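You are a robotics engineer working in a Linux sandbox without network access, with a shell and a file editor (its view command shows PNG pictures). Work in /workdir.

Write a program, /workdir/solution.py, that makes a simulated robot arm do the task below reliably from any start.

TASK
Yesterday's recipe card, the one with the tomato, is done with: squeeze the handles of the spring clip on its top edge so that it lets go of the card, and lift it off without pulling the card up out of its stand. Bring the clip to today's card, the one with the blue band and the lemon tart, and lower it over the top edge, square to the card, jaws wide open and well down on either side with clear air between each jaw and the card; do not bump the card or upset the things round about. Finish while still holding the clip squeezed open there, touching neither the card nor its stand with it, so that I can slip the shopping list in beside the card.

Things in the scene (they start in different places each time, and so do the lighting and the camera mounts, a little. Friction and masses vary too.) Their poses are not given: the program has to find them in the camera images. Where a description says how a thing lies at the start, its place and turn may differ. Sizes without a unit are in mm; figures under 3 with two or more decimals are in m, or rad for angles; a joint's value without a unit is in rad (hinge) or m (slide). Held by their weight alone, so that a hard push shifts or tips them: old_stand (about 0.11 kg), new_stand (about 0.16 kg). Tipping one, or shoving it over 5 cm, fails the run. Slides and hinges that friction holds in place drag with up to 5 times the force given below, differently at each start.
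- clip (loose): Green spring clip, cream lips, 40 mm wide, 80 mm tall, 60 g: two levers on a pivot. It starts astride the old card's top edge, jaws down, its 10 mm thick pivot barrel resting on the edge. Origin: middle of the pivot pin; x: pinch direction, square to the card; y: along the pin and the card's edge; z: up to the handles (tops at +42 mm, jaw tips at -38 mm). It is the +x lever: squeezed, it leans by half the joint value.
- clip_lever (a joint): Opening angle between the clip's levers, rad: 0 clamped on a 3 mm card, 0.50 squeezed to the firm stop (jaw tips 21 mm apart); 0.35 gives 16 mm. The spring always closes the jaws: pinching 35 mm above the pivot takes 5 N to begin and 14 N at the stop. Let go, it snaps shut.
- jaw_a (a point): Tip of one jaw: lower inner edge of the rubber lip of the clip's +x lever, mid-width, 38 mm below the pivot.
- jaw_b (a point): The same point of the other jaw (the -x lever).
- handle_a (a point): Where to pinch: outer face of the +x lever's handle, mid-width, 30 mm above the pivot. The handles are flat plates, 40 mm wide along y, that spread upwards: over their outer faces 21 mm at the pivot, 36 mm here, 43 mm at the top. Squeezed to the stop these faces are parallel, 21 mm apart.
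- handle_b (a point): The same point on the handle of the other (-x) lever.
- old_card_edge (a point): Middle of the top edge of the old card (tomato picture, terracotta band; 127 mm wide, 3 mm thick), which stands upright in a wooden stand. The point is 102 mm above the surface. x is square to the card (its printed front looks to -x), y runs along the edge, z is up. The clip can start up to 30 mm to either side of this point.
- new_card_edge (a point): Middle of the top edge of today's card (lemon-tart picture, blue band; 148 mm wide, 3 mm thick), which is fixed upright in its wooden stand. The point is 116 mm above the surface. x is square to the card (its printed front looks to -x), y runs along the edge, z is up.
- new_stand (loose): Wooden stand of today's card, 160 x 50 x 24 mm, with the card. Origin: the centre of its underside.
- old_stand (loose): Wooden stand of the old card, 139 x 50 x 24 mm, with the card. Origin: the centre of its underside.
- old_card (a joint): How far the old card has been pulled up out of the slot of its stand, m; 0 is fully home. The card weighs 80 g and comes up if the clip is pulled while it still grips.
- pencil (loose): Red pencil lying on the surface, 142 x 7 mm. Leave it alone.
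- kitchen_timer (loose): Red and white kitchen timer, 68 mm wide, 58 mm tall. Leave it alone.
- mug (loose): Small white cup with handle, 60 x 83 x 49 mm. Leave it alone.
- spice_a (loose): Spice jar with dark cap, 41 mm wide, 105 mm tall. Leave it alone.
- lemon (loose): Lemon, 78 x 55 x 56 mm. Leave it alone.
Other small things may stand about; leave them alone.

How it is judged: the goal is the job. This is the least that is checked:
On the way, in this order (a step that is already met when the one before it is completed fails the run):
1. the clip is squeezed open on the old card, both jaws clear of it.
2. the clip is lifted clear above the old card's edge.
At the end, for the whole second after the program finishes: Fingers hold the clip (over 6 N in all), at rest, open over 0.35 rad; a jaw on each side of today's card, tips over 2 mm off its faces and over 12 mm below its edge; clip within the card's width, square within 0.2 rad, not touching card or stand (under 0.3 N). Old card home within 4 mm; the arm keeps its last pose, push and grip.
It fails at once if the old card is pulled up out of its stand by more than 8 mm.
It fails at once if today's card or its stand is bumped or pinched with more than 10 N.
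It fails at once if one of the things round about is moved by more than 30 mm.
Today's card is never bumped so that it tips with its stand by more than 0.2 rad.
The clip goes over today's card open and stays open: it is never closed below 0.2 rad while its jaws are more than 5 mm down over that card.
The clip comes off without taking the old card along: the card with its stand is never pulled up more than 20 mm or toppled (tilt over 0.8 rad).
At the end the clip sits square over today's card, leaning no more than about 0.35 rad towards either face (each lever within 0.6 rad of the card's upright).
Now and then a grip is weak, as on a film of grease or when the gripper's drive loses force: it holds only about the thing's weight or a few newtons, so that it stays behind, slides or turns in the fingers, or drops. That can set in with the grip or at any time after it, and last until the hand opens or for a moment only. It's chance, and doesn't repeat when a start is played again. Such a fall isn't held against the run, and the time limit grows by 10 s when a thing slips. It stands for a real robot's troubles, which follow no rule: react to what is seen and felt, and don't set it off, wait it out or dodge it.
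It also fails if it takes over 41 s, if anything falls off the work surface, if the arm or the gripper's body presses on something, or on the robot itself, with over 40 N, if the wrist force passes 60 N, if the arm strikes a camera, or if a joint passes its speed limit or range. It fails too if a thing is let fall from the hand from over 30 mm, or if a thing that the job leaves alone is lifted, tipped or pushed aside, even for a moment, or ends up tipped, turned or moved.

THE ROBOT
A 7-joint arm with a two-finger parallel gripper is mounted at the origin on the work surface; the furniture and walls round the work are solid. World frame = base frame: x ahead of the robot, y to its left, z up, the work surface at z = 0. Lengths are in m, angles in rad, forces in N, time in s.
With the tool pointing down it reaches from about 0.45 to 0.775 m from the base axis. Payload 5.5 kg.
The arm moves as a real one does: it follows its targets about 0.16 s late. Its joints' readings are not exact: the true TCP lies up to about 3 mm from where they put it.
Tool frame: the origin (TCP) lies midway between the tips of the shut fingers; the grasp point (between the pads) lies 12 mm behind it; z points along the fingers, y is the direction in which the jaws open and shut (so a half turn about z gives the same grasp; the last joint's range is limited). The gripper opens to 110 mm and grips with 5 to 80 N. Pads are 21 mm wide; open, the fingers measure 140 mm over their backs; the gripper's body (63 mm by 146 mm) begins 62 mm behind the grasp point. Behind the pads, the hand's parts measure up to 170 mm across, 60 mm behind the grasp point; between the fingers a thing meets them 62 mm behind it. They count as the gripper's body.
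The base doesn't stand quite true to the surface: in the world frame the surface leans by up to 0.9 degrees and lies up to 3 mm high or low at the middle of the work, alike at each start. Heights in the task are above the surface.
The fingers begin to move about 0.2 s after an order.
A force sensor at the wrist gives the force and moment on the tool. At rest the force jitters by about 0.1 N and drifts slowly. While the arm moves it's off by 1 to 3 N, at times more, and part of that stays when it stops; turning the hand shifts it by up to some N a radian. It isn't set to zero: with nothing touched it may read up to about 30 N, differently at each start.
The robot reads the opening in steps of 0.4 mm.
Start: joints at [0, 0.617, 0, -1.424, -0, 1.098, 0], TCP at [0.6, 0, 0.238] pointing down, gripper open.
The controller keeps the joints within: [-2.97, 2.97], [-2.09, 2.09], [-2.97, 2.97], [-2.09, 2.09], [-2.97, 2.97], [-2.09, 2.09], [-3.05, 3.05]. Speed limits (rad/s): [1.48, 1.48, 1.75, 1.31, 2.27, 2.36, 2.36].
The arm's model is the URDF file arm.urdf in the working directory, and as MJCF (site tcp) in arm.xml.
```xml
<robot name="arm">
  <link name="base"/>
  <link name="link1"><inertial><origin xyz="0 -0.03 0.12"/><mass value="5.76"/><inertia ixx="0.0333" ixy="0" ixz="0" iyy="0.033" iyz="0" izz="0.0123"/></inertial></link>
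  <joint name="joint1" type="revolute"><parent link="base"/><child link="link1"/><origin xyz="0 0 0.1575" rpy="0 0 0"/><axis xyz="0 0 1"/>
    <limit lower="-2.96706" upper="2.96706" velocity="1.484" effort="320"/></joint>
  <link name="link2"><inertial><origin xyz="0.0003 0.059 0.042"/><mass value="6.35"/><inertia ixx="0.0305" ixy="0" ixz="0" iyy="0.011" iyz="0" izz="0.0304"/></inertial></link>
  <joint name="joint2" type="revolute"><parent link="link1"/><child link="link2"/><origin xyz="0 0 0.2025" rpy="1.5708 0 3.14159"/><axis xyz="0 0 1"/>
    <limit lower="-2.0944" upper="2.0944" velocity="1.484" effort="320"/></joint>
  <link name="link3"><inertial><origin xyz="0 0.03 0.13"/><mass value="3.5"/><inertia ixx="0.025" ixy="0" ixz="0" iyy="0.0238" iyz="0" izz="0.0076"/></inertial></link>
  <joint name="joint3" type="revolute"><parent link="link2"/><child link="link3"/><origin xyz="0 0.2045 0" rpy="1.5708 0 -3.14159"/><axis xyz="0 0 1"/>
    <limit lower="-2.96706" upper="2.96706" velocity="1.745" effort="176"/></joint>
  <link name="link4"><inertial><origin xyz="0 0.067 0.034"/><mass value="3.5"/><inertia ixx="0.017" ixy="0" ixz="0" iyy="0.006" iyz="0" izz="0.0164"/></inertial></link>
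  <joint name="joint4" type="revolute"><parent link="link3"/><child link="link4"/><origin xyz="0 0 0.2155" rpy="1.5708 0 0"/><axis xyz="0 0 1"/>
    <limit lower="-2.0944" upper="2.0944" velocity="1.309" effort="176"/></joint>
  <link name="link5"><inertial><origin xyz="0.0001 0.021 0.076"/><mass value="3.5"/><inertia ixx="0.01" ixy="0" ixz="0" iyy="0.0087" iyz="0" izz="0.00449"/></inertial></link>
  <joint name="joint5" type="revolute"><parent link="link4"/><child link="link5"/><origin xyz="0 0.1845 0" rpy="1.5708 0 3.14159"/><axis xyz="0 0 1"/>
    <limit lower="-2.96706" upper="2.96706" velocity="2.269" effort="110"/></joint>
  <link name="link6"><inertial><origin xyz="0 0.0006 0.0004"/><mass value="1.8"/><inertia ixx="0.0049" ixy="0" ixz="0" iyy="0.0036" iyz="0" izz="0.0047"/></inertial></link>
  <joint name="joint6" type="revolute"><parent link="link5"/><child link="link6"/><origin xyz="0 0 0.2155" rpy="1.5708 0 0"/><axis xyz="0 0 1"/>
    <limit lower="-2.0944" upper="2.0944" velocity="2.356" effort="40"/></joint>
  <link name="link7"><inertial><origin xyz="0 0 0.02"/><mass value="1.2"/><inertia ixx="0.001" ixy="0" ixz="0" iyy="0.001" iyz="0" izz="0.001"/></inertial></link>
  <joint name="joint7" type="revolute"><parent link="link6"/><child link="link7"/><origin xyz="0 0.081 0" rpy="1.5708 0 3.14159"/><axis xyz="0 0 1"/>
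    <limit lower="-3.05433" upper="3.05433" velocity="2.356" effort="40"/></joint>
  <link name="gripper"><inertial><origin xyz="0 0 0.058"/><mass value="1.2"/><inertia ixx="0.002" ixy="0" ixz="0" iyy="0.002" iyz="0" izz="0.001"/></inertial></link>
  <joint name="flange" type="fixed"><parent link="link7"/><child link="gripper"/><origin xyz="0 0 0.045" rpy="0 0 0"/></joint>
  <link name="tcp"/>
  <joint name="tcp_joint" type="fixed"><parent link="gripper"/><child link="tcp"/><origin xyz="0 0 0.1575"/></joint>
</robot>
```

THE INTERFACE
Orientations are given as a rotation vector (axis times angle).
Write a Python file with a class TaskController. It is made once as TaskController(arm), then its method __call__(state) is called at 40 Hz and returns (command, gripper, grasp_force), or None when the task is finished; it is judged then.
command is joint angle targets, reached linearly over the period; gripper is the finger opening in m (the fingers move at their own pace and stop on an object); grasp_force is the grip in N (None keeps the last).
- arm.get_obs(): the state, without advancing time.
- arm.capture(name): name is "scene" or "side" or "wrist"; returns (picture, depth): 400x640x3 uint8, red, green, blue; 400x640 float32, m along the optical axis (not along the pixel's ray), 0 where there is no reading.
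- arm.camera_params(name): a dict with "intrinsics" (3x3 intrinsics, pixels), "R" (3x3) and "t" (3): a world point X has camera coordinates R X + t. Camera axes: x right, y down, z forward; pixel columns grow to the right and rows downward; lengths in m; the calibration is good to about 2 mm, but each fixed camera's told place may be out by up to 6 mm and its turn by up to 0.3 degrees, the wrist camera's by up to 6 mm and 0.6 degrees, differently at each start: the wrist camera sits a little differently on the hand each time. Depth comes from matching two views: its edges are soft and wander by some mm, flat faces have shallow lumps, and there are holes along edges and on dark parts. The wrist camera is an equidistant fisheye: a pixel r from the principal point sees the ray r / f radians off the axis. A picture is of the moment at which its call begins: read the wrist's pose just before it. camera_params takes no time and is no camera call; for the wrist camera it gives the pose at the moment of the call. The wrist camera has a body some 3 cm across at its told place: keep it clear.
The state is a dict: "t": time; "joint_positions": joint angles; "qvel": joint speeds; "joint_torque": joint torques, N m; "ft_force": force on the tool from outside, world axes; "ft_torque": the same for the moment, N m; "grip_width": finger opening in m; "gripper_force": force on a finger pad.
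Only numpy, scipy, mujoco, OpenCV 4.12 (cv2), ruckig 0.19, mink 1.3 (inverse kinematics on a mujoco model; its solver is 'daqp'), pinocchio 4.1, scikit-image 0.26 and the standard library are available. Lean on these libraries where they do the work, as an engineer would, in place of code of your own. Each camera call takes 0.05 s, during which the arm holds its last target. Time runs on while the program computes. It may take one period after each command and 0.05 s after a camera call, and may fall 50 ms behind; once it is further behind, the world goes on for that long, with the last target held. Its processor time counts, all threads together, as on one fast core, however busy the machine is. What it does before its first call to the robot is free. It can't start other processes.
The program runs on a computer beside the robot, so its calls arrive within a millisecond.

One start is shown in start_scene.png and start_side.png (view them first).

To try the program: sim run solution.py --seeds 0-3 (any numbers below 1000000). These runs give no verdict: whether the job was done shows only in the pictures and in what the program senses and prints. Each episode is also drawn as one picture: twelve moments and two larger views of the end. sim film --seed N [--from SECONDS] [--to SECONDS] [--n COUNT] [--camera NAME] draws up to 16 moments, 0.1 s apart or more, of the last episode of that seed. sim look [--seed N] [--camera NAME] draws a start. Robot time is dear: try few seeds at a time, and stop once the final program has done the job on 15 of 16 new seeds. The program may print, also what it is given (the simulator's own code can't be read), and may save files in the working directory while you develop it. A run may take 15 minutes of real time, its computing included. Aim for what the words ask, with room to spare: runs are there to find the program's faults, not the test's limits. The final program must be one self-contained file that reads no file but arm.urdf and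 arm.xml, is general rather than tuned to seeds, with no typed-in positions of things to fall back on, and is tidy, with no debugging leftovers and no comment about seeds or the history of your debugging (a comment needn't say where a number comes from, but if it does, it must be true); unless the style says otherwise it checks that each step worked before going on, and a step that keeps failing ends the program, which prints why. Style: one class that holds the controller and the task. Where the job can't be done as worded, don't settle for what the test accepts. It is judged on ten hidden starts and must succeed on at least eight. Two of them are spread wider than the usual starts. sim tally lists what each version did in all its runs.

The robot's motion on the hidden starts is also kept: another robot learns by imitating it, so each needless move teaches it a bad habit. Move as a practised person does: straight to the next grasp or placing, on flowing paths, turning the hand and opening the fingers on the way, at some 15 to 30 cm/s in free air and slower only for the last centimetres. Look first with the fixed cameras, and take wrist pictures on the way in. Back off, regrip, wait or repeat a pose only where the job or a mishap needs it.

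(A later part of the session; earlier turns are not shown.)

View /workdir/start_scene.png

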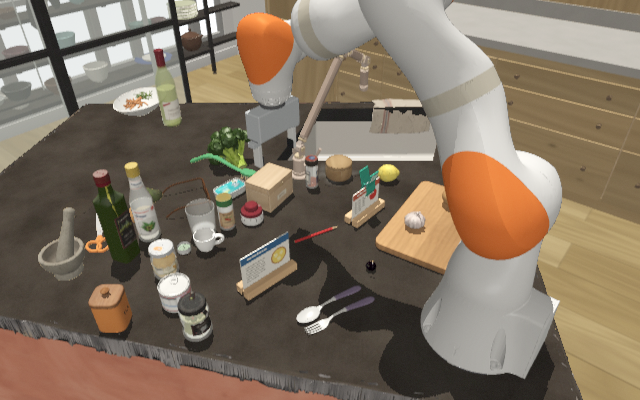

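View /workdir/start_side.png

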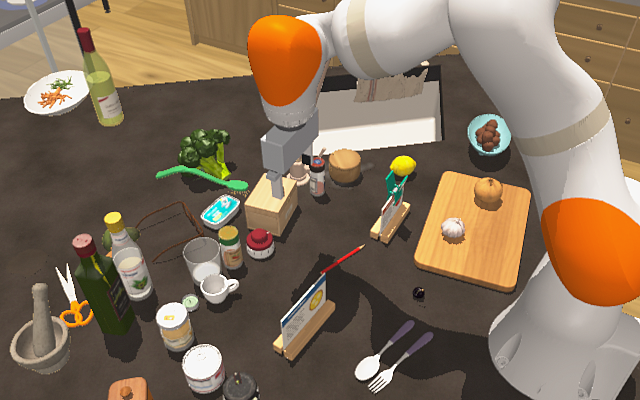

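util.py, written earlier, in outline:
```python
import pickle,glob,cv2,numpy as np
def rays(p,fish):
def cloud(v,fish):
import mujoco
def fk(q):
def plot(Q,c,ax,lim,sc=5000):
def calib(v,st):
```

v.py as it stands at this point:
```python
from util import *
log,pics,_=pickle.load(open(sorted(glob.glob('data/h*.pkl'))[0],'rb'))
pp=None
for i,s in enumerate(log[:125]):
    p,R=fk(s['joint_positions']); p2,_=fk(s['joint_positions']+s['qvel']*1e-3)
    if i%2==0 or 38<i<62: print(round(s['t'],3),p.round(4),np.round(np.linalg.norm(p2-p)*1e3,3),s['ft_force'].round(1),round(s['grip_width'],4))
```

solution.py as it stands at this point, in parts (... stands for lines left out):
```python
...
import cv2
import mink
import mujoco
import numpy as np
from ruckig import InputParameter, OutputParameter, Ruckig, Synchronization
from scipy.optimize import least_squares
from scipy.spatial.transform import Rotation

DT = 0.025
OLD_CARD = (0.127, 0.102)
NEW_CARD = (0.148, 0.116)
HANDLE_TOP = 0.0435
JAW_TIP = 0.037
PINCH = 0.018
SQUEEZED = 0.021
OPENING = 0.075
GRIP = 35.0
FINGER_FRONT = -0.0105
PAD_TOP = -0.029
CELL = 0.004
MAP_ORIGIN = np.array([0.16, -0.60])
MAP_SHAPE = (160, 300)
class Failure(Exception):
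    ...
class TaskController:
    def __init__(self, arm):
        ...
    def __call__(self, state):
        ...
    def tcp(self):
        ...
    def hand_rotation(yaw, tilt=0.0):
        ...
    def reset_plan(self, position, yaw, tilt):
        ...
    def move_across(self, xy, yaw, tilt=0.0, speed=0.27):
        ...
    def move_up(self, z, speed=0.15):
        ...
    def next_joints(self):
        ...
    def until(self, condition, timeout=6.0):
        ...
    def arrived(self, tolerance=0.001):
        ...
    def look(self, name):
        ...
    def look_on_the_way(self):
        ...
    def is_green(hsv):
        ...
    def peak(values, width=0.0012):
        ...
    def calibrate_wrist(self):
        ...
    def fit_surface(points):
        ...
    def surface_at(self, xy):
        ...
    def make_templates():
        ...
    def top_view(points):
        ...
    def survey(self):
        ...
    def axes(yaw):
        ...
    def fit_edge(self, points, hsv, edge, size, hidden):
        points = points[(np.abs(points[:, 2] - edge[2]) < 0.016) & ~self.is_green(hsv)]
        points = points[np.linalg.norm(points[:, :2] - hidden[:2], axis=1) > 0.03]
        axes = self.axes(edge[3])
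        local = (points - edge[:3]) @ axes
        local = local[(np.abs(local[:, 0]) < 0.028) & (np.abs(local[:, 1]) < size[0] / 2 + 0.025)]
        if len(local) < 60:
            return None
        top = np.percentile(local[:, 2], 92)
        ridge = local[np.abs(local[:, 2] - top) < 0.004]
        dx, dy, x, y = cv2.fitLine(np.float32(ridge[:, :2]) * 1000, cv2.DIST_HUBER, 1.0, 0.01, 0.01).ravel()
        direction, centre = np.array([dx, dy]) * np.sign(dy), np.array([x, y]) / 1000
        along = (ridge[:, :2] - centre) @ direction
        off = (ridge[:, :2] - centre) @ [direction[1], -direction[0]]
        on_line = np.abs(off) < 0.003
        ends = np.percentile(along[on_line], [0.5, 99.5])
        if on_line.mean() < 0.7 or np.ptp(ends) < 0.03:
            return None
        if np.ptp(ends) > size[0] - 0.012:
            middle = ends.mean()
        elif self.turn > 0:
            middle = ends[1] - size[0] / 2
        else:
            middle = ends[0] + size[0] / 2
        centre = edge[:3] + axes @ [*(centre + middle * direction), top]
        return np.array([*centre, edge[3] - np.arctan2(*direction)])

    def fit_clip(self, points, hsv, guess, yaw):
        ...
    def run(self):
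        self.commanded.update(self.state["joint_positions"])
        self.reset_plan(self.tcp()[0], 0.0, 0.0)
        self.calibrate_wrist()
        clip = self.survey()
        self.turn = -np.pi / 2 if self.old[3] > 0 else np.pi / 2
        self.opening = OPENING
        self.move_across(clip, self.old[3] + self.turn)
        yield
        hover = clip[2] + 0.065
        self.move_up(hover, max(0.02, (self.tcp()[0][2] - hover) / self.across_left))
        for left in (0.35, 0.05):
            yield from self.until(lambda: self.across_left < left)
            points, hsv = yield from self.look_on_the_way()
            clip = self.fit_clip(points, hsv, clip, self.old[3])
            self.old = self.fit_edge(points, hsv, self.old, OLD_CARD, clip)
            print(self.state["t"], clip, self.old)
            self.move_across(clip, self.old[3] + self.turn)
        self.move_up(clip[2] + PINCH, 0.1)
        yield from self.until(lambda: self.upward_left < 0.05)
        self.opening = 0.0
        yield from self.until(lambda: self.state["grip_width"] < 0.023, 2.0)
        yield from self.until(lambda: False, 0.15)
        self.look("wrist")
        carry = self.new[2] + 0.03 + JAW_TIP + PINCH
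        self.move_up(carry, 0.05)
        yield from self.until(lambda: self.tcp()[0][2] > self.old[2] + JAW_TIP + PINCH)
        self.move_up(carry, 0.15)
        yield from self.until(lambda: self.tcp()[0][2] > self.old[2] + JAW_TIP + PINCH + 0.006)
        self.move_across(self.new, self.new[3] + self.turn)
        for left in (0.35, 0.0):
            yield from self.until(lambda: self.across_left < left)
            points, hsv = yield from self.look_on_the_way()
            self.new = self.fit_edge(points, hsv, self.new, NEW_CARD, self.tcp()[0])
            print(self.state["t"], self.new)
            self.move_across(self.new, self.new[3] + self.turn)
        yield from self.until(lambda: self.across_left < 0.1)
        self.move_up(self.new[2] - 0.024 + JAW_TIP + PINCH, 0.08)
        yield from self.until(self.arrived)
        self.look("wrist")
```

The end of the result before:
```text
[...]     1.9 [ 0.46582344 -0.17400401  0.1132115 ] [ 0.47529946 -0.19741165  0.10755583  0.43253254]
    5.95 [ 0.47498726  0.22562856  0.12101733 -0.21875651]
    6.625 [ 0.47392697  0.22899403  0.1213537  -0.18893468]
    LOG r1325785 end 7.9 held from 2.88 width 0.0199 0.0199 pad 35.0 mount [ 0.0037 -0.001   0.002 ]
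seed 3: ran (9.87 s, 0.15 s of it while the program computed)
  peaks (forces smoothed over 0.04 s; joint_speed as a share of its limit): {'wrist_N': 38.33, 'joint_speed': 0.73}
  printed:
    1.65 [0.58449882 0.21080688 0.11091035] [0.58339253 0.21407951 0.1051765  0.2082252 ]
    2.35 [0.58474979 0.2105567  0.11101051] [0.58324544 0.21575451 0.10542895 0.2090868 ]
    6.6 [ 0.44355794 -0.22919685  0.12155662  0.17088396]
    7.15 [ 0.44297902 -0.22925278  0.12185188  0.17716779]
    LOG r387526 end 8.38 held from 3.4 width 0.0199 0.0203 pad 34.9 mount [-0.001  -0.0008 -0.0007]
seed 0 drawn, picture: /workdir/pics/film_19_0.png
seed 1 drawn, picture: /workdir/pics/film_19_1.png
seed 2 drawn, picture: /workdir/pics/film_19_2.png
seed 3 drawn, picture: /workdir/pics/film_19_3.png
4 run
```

```bash
cd /workdir; cat > tr.py <<'E'
from util import *
import sys
log,pics,info=pickle.load(open(f'data/{sys.argv[1]}.pkl','rb')); a,b=map(float,sys.argv[2:4]); n=int(sys.argv[4]) if len(sys.argv)>4 else 1
f0=log[0][0]['ft_force']
for s,r in [x for x in log if a<=x[0]['t']<=b][::n]:
    p,R=fk(s['joint_positions']); c=fk(r[0])[0] if r else p
    print(f"{s['t']:.3f}",(p*1000).round(1),f"cz {c[2]*1000:.1f}",((s['ft_force']-f0)@R).round(1),f"w {s['grip_width']*1000:.1f} f {s['gripper_force']:.1f}",r and r[1:])
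E
python tr.py r2308954 2.4 4.0
cat > v.py <<'E'
from util import *
rows=[]
for f in ('r2308954','r1110586','r1325785'):
    log,pics,info=pickle.load(open(f'data/{f}.pkl','rb'))
    w=[p for p in pics if p[0]=='wrist']
    rows.append(np.hstack([cv2.resize(w[i][2][0][70:350,200:480,::-1],None,fx=2,fy=2) for i in (3,4,-1)]))
cv2.imwrite('v.png',np.vstack(rows))
E
python v.py
```

View /workdir/v.png

View /workdir/pics/film_19_0.png

```text
2.400 [488.6 178.9 147.5] cz 132.6 [0.7 0.8 0.7] w 74.9 f 0.0 (0.075, 35.0)
2.425 [488.6 178.9 145.3] cz 131.5 [0.6 0.9 0.7] w 74.9 f 0.0 (0.075, 35.0)
2.450 [488.6 178.9 143.1] cz 130.8 [0.1 1.2 0.6] w 74.9 f 0.0 (0.075, 35.0)
2.475 [488.6 178.9 141.1] cz 130.4 [0.6 1.3 0.7] w 74.9 f 0.0 (0.075, 35.0)
2.500 [488.5 178.9 139.1] cz 130.2 [1.  1.1 1.1] w 74.9 f 0.0 (0.075, 35.0)
2.525 [488.5 178.9 137.4] cz 130.1 [1.3 1.4 0.9] w 74.9 f 0.0 (0.0, 35.0)
2.550 [488.5 178.9 135.9] cz 130.1 [0.8 0.9 0.9] w 74.9 f 0.0 (0.0, 35.0)
2.575 [488.5 178.9 134.7] cz 130.1 [0.9 0.9 0.6] w 74.9 f 0.0 (0.0, 35.0)
2.600 [488.5 178.9 133.6] cz 130.1 [1.1 0.8 0.8] w 74.9 f 0.0 (0.0, 35.0)
2.625 [488.4 178.9 132.8] cz 130.1 [0.9 0.5 0.7] w 74.9 f 0.0 (0.0, 35.0)
2.650 [488.4 178.9 132.2] cz 130.1 [0.6 0.4 0.6] w 74.9 f 0.0 (0.0, 35.0)
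2.675 [488.4 178.9 131.7] cz 130.1 [0.5 0.7 0.6] w 74.9 f 0.0 (0.0, 35.0)
2.700 [488.5 178.9 131.3] cz 130.1 [0.4 0.9 0.7] w 74.9 f 0.0 (0.0, 35.0)
2.725 [488.5 178.9 131. ] cz 130.1 [0.5 0.8 0.9] w 74.9 f 0.0 (0.0, 35.0)
2.750 [488.5 178.9 130.8] cz 130.1 [0.5 0.9 0.6] w 72.0 f 0.0 (0.0, 35.0)
2.775 [488.5 178.9 130.6] cz 130.1 [0.7 0.6 0.7] w 65.9 f 0.0 (0.0, 35.0)
2.800 [488.5 178.9 130.5] cz 130.1 [0.6 0.6 0.4] w 57.9 f 0.0 (0.0, 35.0)
2.825 [488.5 178.9 130.4] cz 130.1 [0.7 0.9 0.1] w 48.9 f 0.0 (0.0, 35.0)
2.850 [488.5 178.9 130.3] cz 130.1 [  2.2   3.  -15. ] w 39.5 f 11.4 (0.0, 35.0)
2.875 [488.8 179.  130.6] cz 130.1 [ -0.8  -1.3 -31.3] w 29.7 f 15.3 (0.0, 35.0)
2.900 [489.2 179.1 130.9] cz 130.1 [  0.4   9.3 -42. ] w 19.9 f 32.7 (0.0, 35.0)
2.925 [489.1 179.2 131. ] cz 130.1 [  1.8   7.4 -30.2] w 19.9 f 35.0 (0.0, 35.0)
2.950 [488.9 179.3 130.9] cz 130.1 [  1.    7.7 -31.1] w 19.9 f 35.0 (0.0, 35.0)
2.975 [488.8 179.3 130.9] cz 130.1 [  1.    7.5 -31.3] w 19.9 f 35.0 (0.0, 35.0)
3.000 [488.8 179.3 130.9] cz 130.1 [  1.1   7.3 -31.3] w 19.9 f 35.0 (0.0, 35.0)
3.025 [488.8 179.3 130.9] cz 130.1 [  0.8   7.3 -31.4] w 19.9 f 35.0 (0.0, 35.0)
3.050 [488.8 179.3 130.9] cz 130.1 [  0.9   7.3 -31.5] w 19.9 f 35.0 (0.0, 35.0)
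3.075 [488.8 179.3 130.9] cz 130.1 [  0.9   7.3 -31.5] w 19.9 f 35.0 (0.0, 35.0)
3.150 [488.8 179.3 130.9] cz 130.2 [  0.9   7.2 -31.4] w 19.9 f 35.0 (0.0, 35.0)
3.175 [488.8 179.3 130.9] cz 130.5 [  0.9   7.4 -31.5] w 19.9 f 35.0 (0.0, 35.0)
3.200 [488.8 179.3 130.9] cz 131.0 [  1.    7.4 -31.5] w 19.9 f 35.0 (0.0, 35.0)
3.225 [488.8 179.3 130.9] cz 131.7 [  1.    7.1 -30.7] w 19.9 f 35.0 (0.0, 35.0)
3.250 [488.8 179.3 131. ] cz 132.7 [  1.1   6.9 -29.2] w 19.9 f 35.0 (0.0, 35.0)
3.275 [488.7 179.3 131. ] cz 133.9 [  1.1   6.5 -25.8] w 19.9 f 35.0 (0.0, 35.0)
3.300 [488.7 179.2 131.2] cz 135.1 [  1.5   5.4 -20.1] w 19.9 f 35.0 (0.0, 35.0)
3.325 [488.6 179.2 131.4] cz 136.4 [  1.7   3.5 -12.2] w 19.9 f 35.0 (0.0, 35.0)
3.350 [488.6 179.1 131.8] cz 137.6 [ 1.7  1.9 -3.1] w 19.9 f 35.0 (0.0, 35.0)
3.375 [488.5 179.  132.2] cz 138.9 [1.5 1.  1.8] w 19.9 f 35.0 (0.0, 35.0)
3.400 [488.5 178.9 132.8] cz 140.1 [1.2 1.  1.2] w 19.9 f 35.0 (0.0, 35.0)
3.425 [488.5 178.9 133.6] cz 141.4 [1.  1.1 1.1] w 19.9 f 35.0 (0.0, 35.0)
3.450 [488.5 178.9 134.5] cz 142.6 [0.9 1.1 0.7] w 19.9 f 35.0 (0.0, 35.0)
3.475 [488.5 178.9 135.5] cz 143.9 [0.5 1.1 1.2] w 19.9 f 35.0 (0.0, 35.0)
3.500 [488.5 178.9 136.6] cz 145.1 [0.2 0.8 1.4] w 19.9 f 35.0 (0.0, 35.0)
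3.525 [488.5 178.9 137.7] cz 146.4 [0.4 0.6 1.5] w 19.9 f 35.0 (0.0, 35.0)
3.550 [488.5 178.9 138.9] cz 147.6 [1.  0.5 1.6] w 19.9 f 35.0 (0.0, 35.0)
3.575 [488.5 178.9 140. ] cz 148.9 [0.9 0.7 1.1] w 19.9 f 35.0 (0.0, 35.0)
3.600 [488.5 178.9 141.2] cz 150.1 [0.8 1.3 1.8] w 19.9 f 35.0 (0.0, 35.0)
3.625 [488.5 178.9 142.5] cz 151.4 [1.2 1.  1.9] w 19.9 f 35.0 (0.0, 35.0)
3.650 [488.5 178.9 143.7] cz 152.6 [1.  1.1 1.4] w 19.9 f 35.0 (0.0, 35.0)
3.675 [488.5 178.9 144.9] cz 153.9 [1.1 1.2 1. ] w 19.9 f 35.0 (0.0, 35.0)
3.700 [488.5 178.9 146.1] cz 155.1 [1.  0.8 0.8] w 19.9 f 35.0 (0.0, 35.0)
3.725 [488.5 178.9 147.4] cz 156.4 [1.1 1.4 1. ] w 19.9 f 35.0 (0.0, 35.0)
3.750 [488.5 178.9 148.6] cz 157.6 [0.6 0.9 1.3] w 19.9 f 35.0 (0.0, 35.0)
3.775 [488.5 178.9 149.8] cz 158.9 [1.1 0.6 0.6] w 19.9 f 35.0 (0.0, 35.0)
3.800 [488.5 178.9 151.1] cz 160.1 [0.9 0.4 0.6] w 19.9 f 35.0 (0.0, 35.0)
3.825 [488.5 178.9 152.3] cz 161.4 [0.7 0.1 0.7] w 19.9 f 35.0 (0.0, 35.0)
3.850 [488.5 178.9 153.6] cz 162.6 [0.7 0.3 0.7] w 19.9 f 35.0 (0.0, 35.0)
3.875 [488.5 178.9 154.8] cz 163.9 [0.3 0.5 0.6] w 19.9 f 35.0 (0.0, 35.0)
3.900 [488.5 178.9 156.1] cz 165.1 [1.  0.5 1.5] w 19.9 f 35.0 (0.0, 35.0)
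3.925 [488.5 178.9 157.3] cz 166.4 [0.6 1.2 1.2] w 19.9 f 35.0 (0.0, 35.0)
3.950 [488.5 178.9 158.6] cz 167.6 [0.4 1.1 1.2] w 19.9 f 35.0 (0.0, 35.0)
3.975 [488.5 178.9 159.8] cz 168.9 [0.9 1.  0.9] w 19.9 f 35.0 (0.0, 35.0)
4.000 [488.5 178.9 161.1] cz 170.1 [0.5 1.7 1. ] w 19.9 f 35.0 (0.0, 35.0)
```

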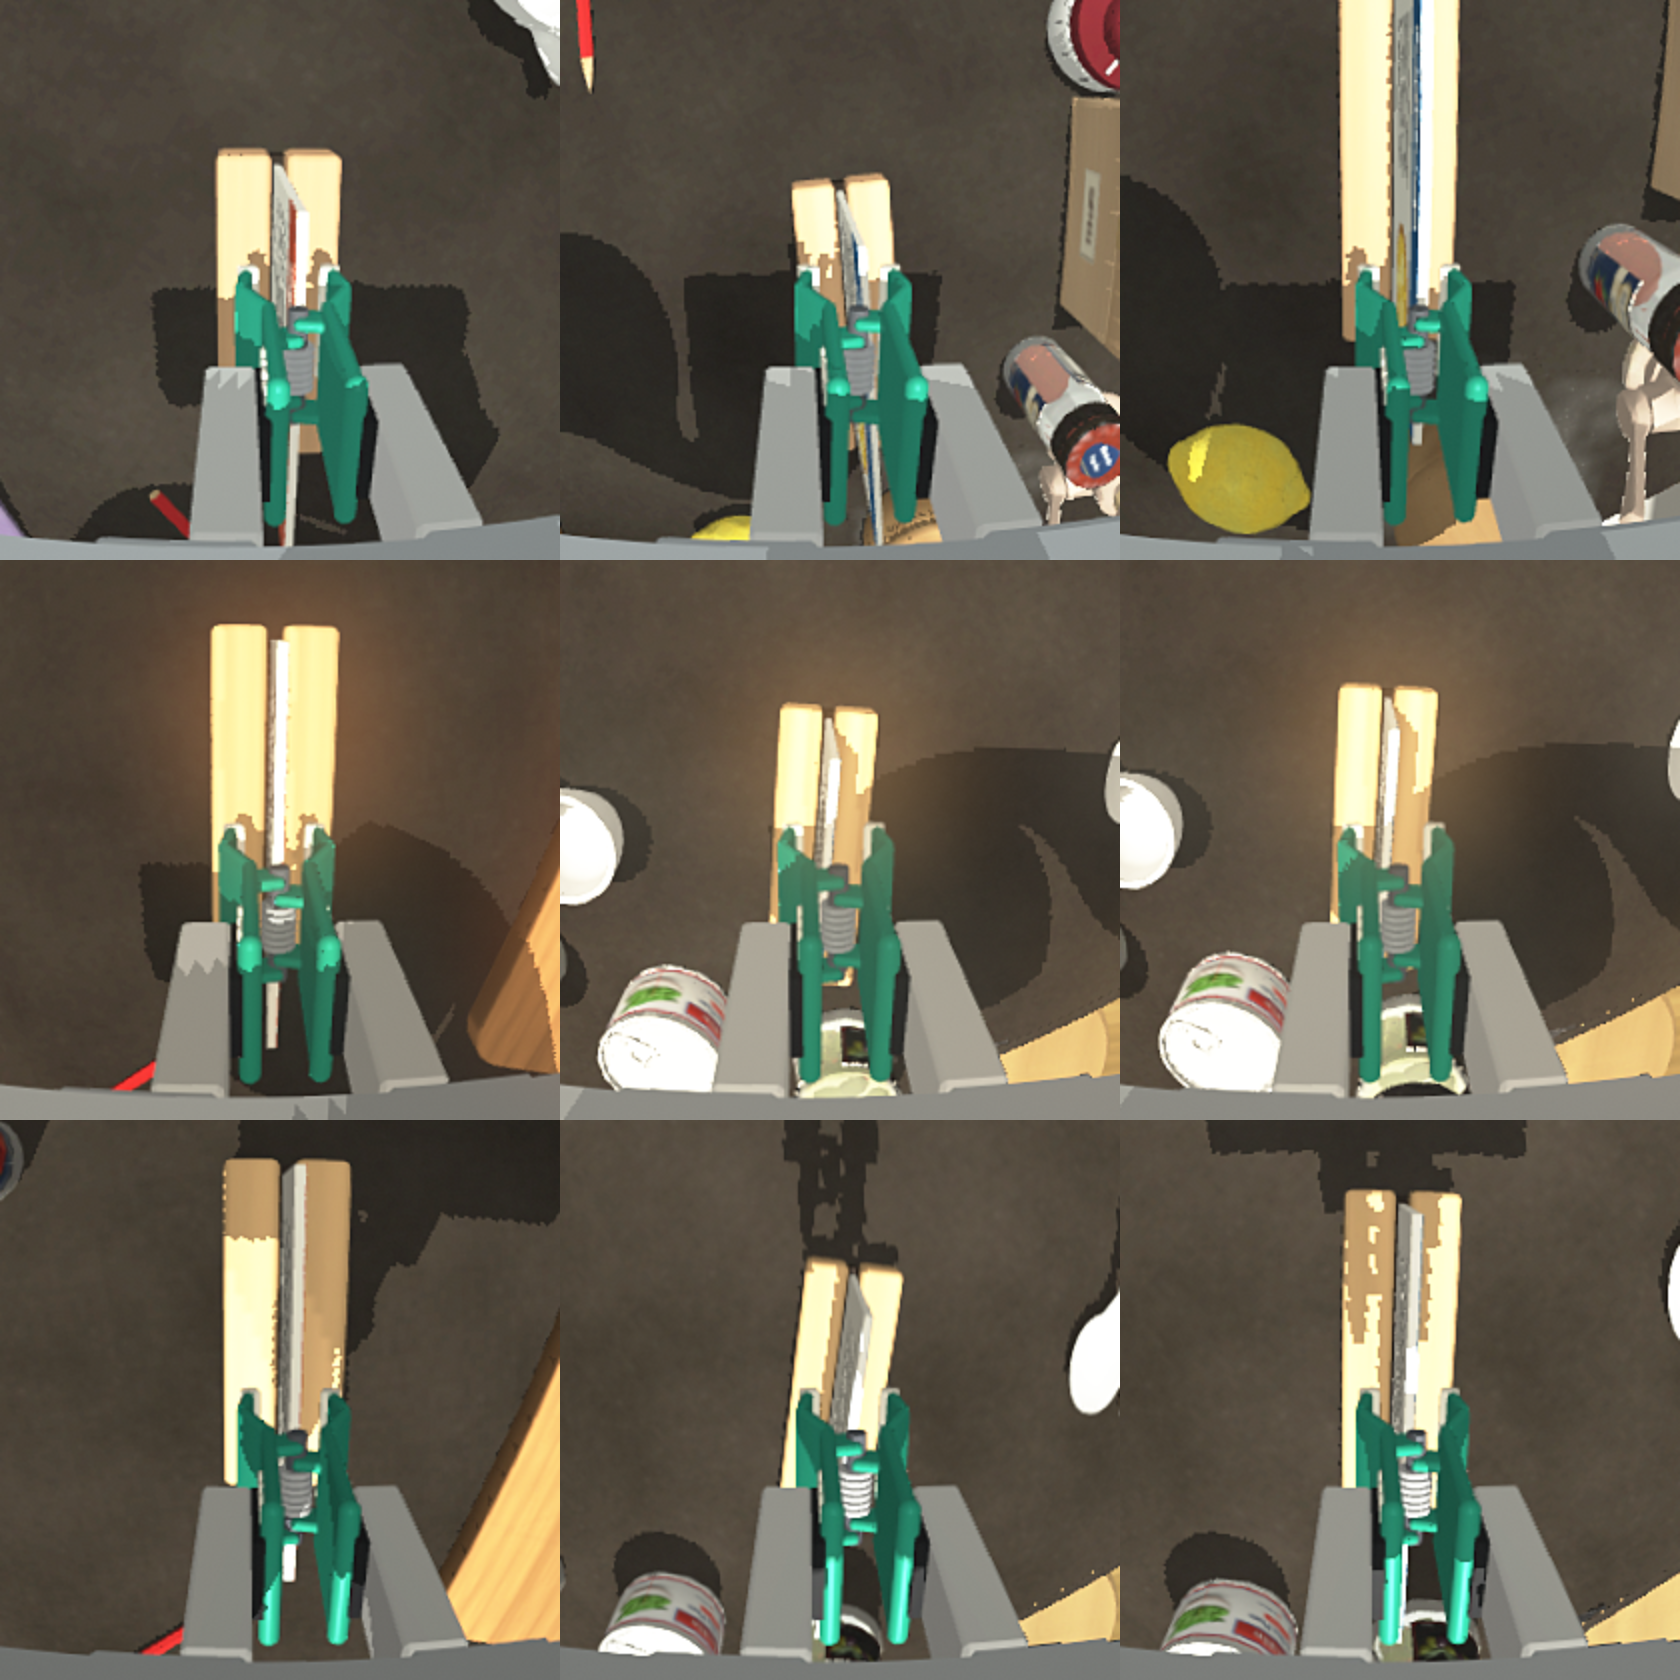

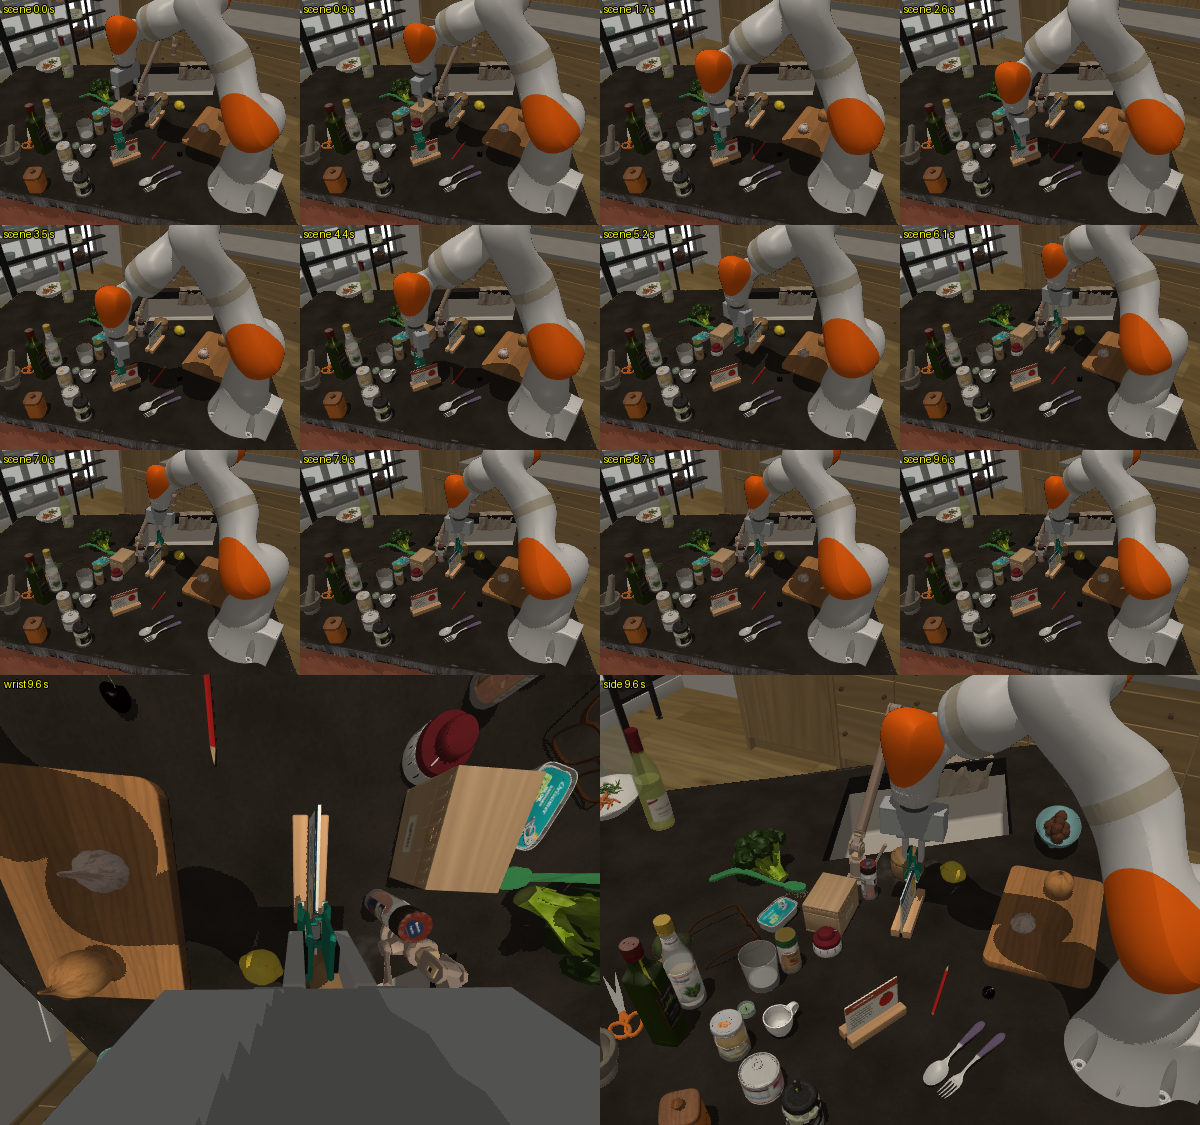

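```bash
cd /workdir; cat > v.py <<'E'
from util import *
row=[]
for f in ('r2308954','r1110586','r1325785'):
    log,pics,info=pickle.load(open(f'data/{f}.pkl','rb'))
    _,st,v=[p for p in pics if p[0]=='wrist'][4]
    p,R=fk(st['joint_positions']); P=(cloud(v,1)-p)@R-info['mount_error']
    hsv=cv2.cvtColor(v[0],cv2.COLOR_RGB2HSV); g=(hsv[...,0]>62)&(hsv[...,0]<93)&(hsv[...,1]>50)
    m=(v[1]>0)&(abs(P[...,0])<.035)&(abs(P[...,1])<.03)&(P[...,2]<.07)&(P[...,2]>-.04);  col=np.clip(v[0][...,::-1]*1.5+40,0,255)
    row.append(np.hstack([plot(P[m],col[m],(1,2),(-.025,.025,-.035,.07),6000),plot(P[m&g],col[m&g],(0,2),(-.03,.03,-.035,.07),6000)]))
cv2.imwrite('v.png',cv2.dilate(np.hstack(row),np.ones((2,2))))
E
python v.py
```

View /workdir/v.png

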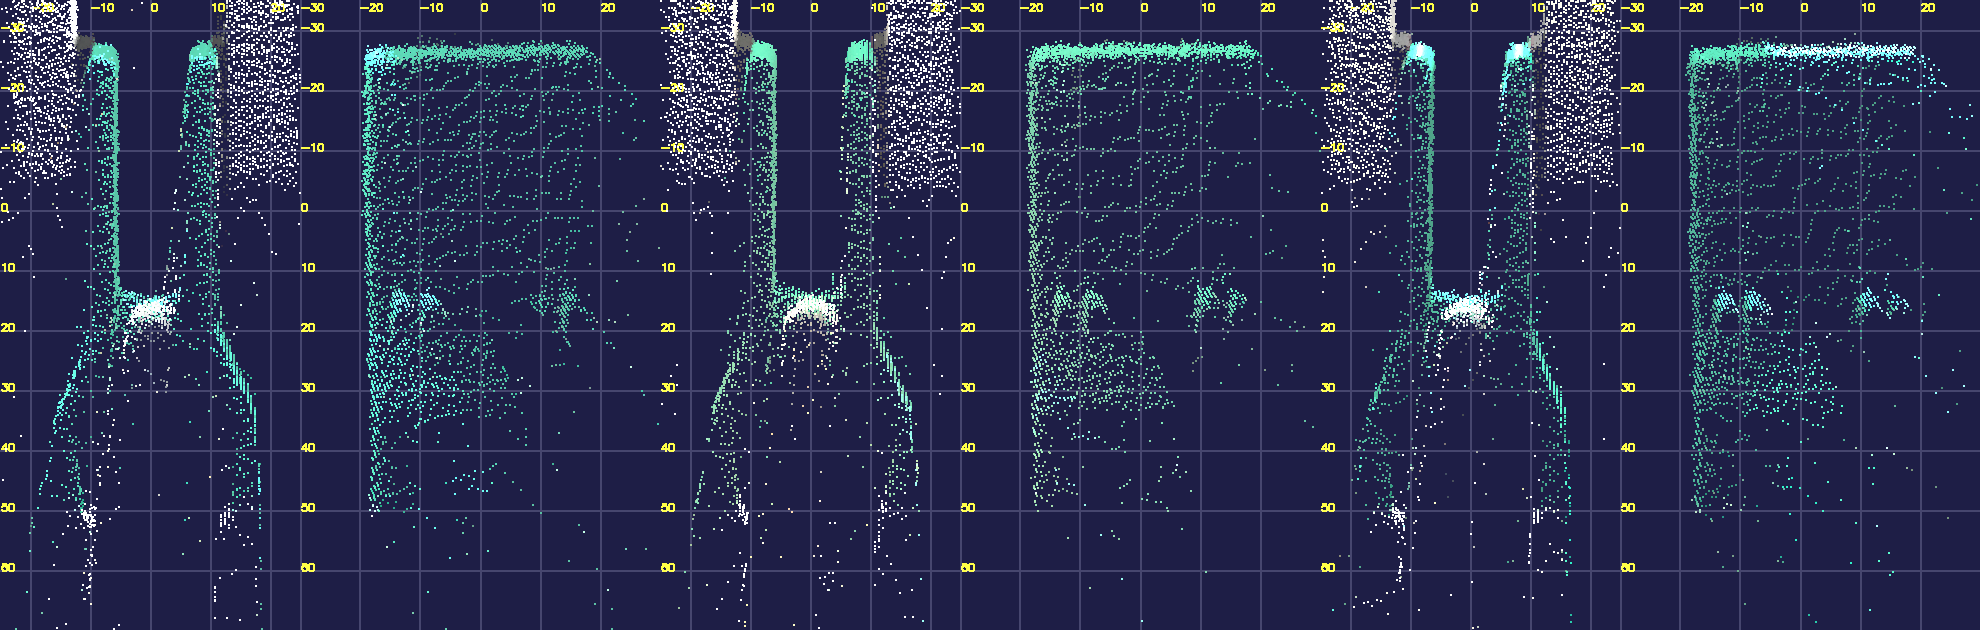

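```bash
cd /workdir; python - <<'E'
s=open('solution.py').read()
s=s.replace("self.turn = -np.pi / 2 if self.old[3] > 0 else np.pi / 2","self.turn = np.pi / 2 * np.sign((self.new - self.old)[:3] @ self.axes(self.new[3])[:, 1])")
s=s.replace("""        yield from self.until(lambda: self.upward_left < 0.05)
        self.opening = 0.0
""","""        yield from self.until(lambda: self.upward_left < 0.25)
        self.opening = 0.05
        yield from self.until(lambda: self.upward_left <= 0)
        while self.opening > 0.016:
            self.opening -= 0.07 * DT
            opened = np.clip((0.043 - self.opening) / 0.022, 0, 1)
            if opened > 0:
                self.move_up(clip[2] + PINCH + 0.004, 0.014)
            yield
        self.opening = 0.0
""")
s=s.replace("""        if np.ptp(ends) > size[0] - 0.012:
            middle = ends.mean()
        elif self.turn > 0:""","""        if np.ptp(ends) > size[0] - 0.012:
            middle = ends.mean()
        elif self.turn > 0:""")
s=s.replace("PINCH = 0.018","PINCH = 0.017")
s=s.replace("""            self.new = self.fit_edge(points, hsv, self.new, NEW_CARD, self.tcp()[0])
            print(self.state["t"], self.new)""","""            e = self.fit_edge(points, hsv, self.new, NEW_CARD, self.tcp()[0])
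            print(self.state["t"], self.new, e)
            self.new = self.new if e is None else e""")
open('solution.py','w').write(s)
E
cat solution.py wrap.py > dev.py; sim run dev.py --seeds 4-15 | grep -v -e drawn -e printed
```

```text
seed 4: ran (9.72 s, 0.14 s of it while the program computed)
  peaks (forces smoothed over 0.04 s; joint_speed as a share of its limit): {'wrist_N': 22.58, 'joint_speed': 0.76}
    1.6417 [ 0.50347829 -0.21315085  0.11260237] [ 0.50271024 -0.20539692  0.1068564  -0.00874511]
    2.1667 [ 0.50307564 -0.21342673  0.11270385] [ 0.50203057 -0.20638231  0.10705968 -0.00595613]
    6.4917 [ 0.436       0.212       0.11459258 -0.31415927] [ 0.43939364  0.20725518  0.12105499 -0.26506773]
    7.0417 [ 0.43939364  0.20725518  0.12105499 -0.26506773] [ 0.44008652  0.20879637  0.12126531 -0.26321049]
    LOG r1190878 end 8.22 held from 3.47 width 0.0199 0.0232 pad 34.8 mount [-0.0019 -0.0006  0.006 ]
seed 5: ran (9.5 s, 0.15 s of it while the program computed)
  peaks (forces smoothed over 0.04 s; joint_speed as a share of its limit): {'wrist_N': 23.01, 'joint_speed': 0.76}
    1.95 [0.46095848 0.25361072 0.11199189] [ 0.45455846  0.23666866  0.1065535  -0.30873815]
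    2.35 [0.46050898 0.25360207 0.11221447] [ 0.45448615  0.23713041  0.10698453 -0.31117128]
    6.35 [ 0.516      -0.044       0.1183428  -0.20943951] [ 0.51634118 -0.05126321  0.12027528 -0.243545  ]
    6.8 [ 0.51634118 -0.05126321  0.12027528 -0.243545  ] [ 0.51760064 -0.05071211  0.12070047 -0.24901607]
    LOG r1175371 end 8.0 held from 3.78 width 0.0199 0.0232 pad 34.8 mount [-0.0045 -0.0019  0.0045]
seed 6: ran (10.15 s, 0.15 s of it while the program computed)
  peaks (forces smoothed over 0.04 s; joint_speed as a share of its limit): {'wrist_N': 23.47, 'joint_speed': 0.7}
    1.95 [ 0.51295102 -0.17833746  0.11266227] [ 0.51944081 -0.19809904  0.10702404  0.36324186]
    2.375 [ 0.51260307 -0.17860121  0.1128269 ] [ 0.51882496 -0.19802268  0.1073174   0.36550834]
    6.75 [ 0.436       0.228       0.12215032 -0.41887902] [ 0.43143703  0.21589072  0.12155673 -0.38226107]
    7.425 [ 0.43143703  0.21589072  0.12155673 -0.38226107] [ 0.43071659  0.21587993  0.12068314 -0.3867756 ]
    LOG r1442011 end 8.65 held from 3.78 width 0.0199 0.0232 pad 34.8 mount [-0.0009 -0.0024 -0.0029]
seed 7: ran (8.62 s, 0.14 s of it while the program computed)
  peaks (forces smoothed over 0.04 s; joint_speed as a share of its limit): {'wrist_N': 25.46, 'joint_speed': 0.64}
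    1.4917 [ 0.48195329 -0.05643912  0.11242116] [ 0.4838099  -0.04617696  0.10661251 -0.23478476]
    1.9917 [ 0.48178486 -0.05603829  0.11252775] [ 0.48340658 -0.0453376   0.10688233 -0.23319527]
    5.3917 [0.564      0.1        0.11548108 0.31415927] [0.56974783 0.09841286 0.11910983 0.30363718]
    5.8667 [0.56974783 0.09841286 0.11910983 0.30363718] [0.57155641 0.09515051 0.11963593 0.30322238]
    LOG r952269 end 7.12 held from 3.32 width 0.0199 0.0232 pad 34.7 mount [-0.0008  0.0014 -0.0002]
seed 8: ran (9.91 s, 0.18 s of it while the program computed)
  peaks (forces smoothed over 0.04 s; joint_speed as a share of its limit): {'wrist_N': 23.87, 'joint_speed': 0.66}
    1.8583 [0.38124683 0.29326142 0.11326824] [0.37493085 0.31070724 0.10802357 0.26210315]
    2.4333 [0.38025787 0.29424628 0.11344031] [0.37644939 0.30430858 0.10783397 0.26265254]
    6.7833 [ 0.54       -0.1         0.11936587 -0.10471976] [ 0.53819885 -0.10539893  0.12041296 -0.11326237]
    7.2083 [ 0.53819885 -0.10539893  0.12041296 -0.11326237] [ 0.53926796 -0.10520487  0.12072494 -0.11737517]
    LOG r658800 end 8.41 held from 3.78 width 0.0199 0.0232 pad 34.9 mount [ 0.0006  0.0019 -0.0003]
seed 9: ran (10.17 s, 0.2 s of it while the program computed)
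  peaks (forces smoothed over 0.04 s; joint_speed as a share of its limit): {'wrist_N': 24.12, 'joint_speed': 0.75}
    1.85 [ 0.43631039 -0.19059075  0.11292469] [ 0.43589885 -0.18995157  0.10744761  0.25899523]
    2.475 [ 0.43578901 -0.19044344  0.11343886] [ 0.43475038 -0.18910098  0.10830409  0.26382102]
    6.825 [0.56       0.224      0.11159088 0.41887902] [0.56682155 0.21125707 0.11962582 0.38509479]
    7.5 [0.56682155 0.21125707 0.11962582 0.38509479] [0.56618738 0.21249698 0.1201709  0.37438412]
    LOG r1154033 end 8.68 held from 3.75 width 0.0199 0.0232 pad 34.9 mount [-0.0007 -0.0028 -0.0002]
seed 10: ran (9.29 s, 0.19 s of it while the program computed)
  peaks (forces smoothed over 0.04 s; joint_speed as a share of its limit): {'wrist_N': 22.75, 'joint_speed': 0.62}
    1.6167 [ 0.50557622 -0.03690554  0.11225629] [ 0.50908762 -0.01288655  0.10657955 -0.18782846]
    2.0167 [ 0.50528908 -0.03683906  0.11228746] [ 0.50816767 -0.0142242   0.10653419 -0.1855919 ]
    5.9417 [0.484      0.248      0.11745865 0.31415927] [0.4837128  0.23646187 0.12062083 0.34042437]
    6.5917 [0.4837128  0.23646187 0.12062083 0.34042437] [0.48341906 0.23817273 0.12086074 0.34287801]
    LOG r2230882 end 7.79 held from 3.42 width 0.0199 0.0232 pad 34.9 mount [0.0028 0.0031 0.0042]
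seed 11: ran (9.53 s, 0.18 s of it while the program computed)
  peaks (forces smoothed over 0.04 s; joint_speed as a share of its limit): {'wrist_N': 22.01, 'joint_speed': 0.67}
    1.7583 [0.57190306 0.11941955 0.11115464] [0.57051907 0.12182274 0.10539121 0.0092835 ]
    2.1833 [0.57176776 0.11987878 0.11138635] [0.57081338 0.12336763 0.10569117 0.00536239]
    6.4333 [ 0.48       -0.252       0.11818918 -0.31415927] [ 0.48394452 -0.25318557  0.12131805 -0.2883555 ]
    6.8583 [ 0.48394452 -0.25318557  0.12131805 -0.2883555 ] [ 0.48342651 -0.25455981  0.12161168 -0.2903056 ]
    LOG r1364899 end 8.03 held from 3.56 width 0.0199 0.0232 pad 34.9 mount [ 0.0042 -0.0018  0.0034]
seed 12: ran (9.2 s, 0.17 s of it while the program computed)
  peaks (forces smoothed over 0.04 s; joint_speed as a share of its limit): {'wrist_N': 21.07, 'joint_speed': 0.61}
    1.975 [0.58360649 0.04276571 0.1112851 ] [ 0.5752759   0.01989679  0.1061951  -0.3202259 ]
    2.35 [0.58334024 0.04288965 0.11132589] [ 0.5753326   0.02068856  0.10641181 -0.31907951]
    6.025 [ 0.536      -0.168       0.11735442 -0.31415927] [ 0.53902138 -0.17243464  0.12119979 -0.29380301]
    6.425 [ 0.53902138 -0.17243464  0.12119979 -0.29380301] [ 0.53788339 -0.17297733  0.12128625 -0.27518233]
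    LOG r1485063 end 7.7 held from 3.78 width 0.0203 0.0232 pad 34.7 mount [-0.0029 -0.0002 -0.0026]
seed 13: ran (9.07 s, 0.15 s of it while the program computed)
  peaks (forces smoothed over 0.04 s; joint_speed as a share of its limit): {'wrist_N': 24.43, 'joint_speed': 0.7}
    1.725 [ 0.4878762  -0.13371748  0.11252936] [ 0.48729868 -0.13449514  0.10701719  0.00080283]
    2.15 [ 0.48718835 -0.13365491  0.11281266] [ 0.48641766 -0.13541058  0.1074554   0.00729314]
    5.8 [ 0.452       0.068       0.12117687 -0.41887902] [ 0.45985271  0.06514639  0.12156209 -0.41647616]
    6.3 [ 0.45985271  0.06514639  0.12156209 -0.41647616] [ 0.45886343  0.06299001  0.12131271 -0.41476436]
    LOG r2299444 end 7.58 held from 3.55 width 0.0199 0.0232 pad 34.7 mount [-0.0005 -0.0033 -0.0013]
seed 14: ran (9.37 s, 0.14 s of it while the program computed)
  peaks (forces smoothed over 0.04 s; joint_speed as a share of its limit): {'wrist_N': 21.98, 'joint_speed': 0.64}
    1.9417 [ 0.5887565  -0.08322801  0.11102779] [ 0.59296353 -0.09824578  0.10498682  0.33041937]
    2.3417 [ 0.58861566 -0.08332691  0.11130665] [ 0.5925603  -0.09835572  0.10543217  0.33081128]
    5.8417 [0.456      0.084      0.1151431  0.20943951] [0.45742319 0.07174519 0.12110708 0.19554225]
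    6.5167 [0.45742319 0.07174519 0.12110708 0.19554225] [0.45985564 0.07029901 0.12084206 0.23855197]
    LOG r1017288 end 7.87 held from 3.72 width 0.0199 0.0232 pad 34.9 mount [ 0.0021 -0.0021  0.0007]
seed 15: ran (9.37 s, 0.14 s of it while the program computed)
  peaks (forces smoothed over 0.04 s; joint_speed as a share of its limit): {'wrist_N': 23.22, 'joint_speed': 0.77}
    1.4167 [ 0.47972921 -0.2055019   0.11322635] [ 0.47636095 -0.21078253  0.10752786 -0.40781299]
    2.0167 [ 0.47964696 -0.2053116   0.11302914] [ 0.47510764 -0.2136486   0.10799813 -0.40781136]
    6.0917 [0.488      0.144      0.11449225 0.31415927] [0.49448855 0.13678897 0.12018271 0.365506  ]
    6.6917 [0.49448855 0.13678897 0.12018271 0.365506  ] [0.49558856 0.1353422  0.1207742  0.36699369]
    LOG r633689 end 7.87 held from 3.32 width 0.0199 0.0232 pad 34.9 mount [-0.0019  0.0049 -0.0025]
12 run
```

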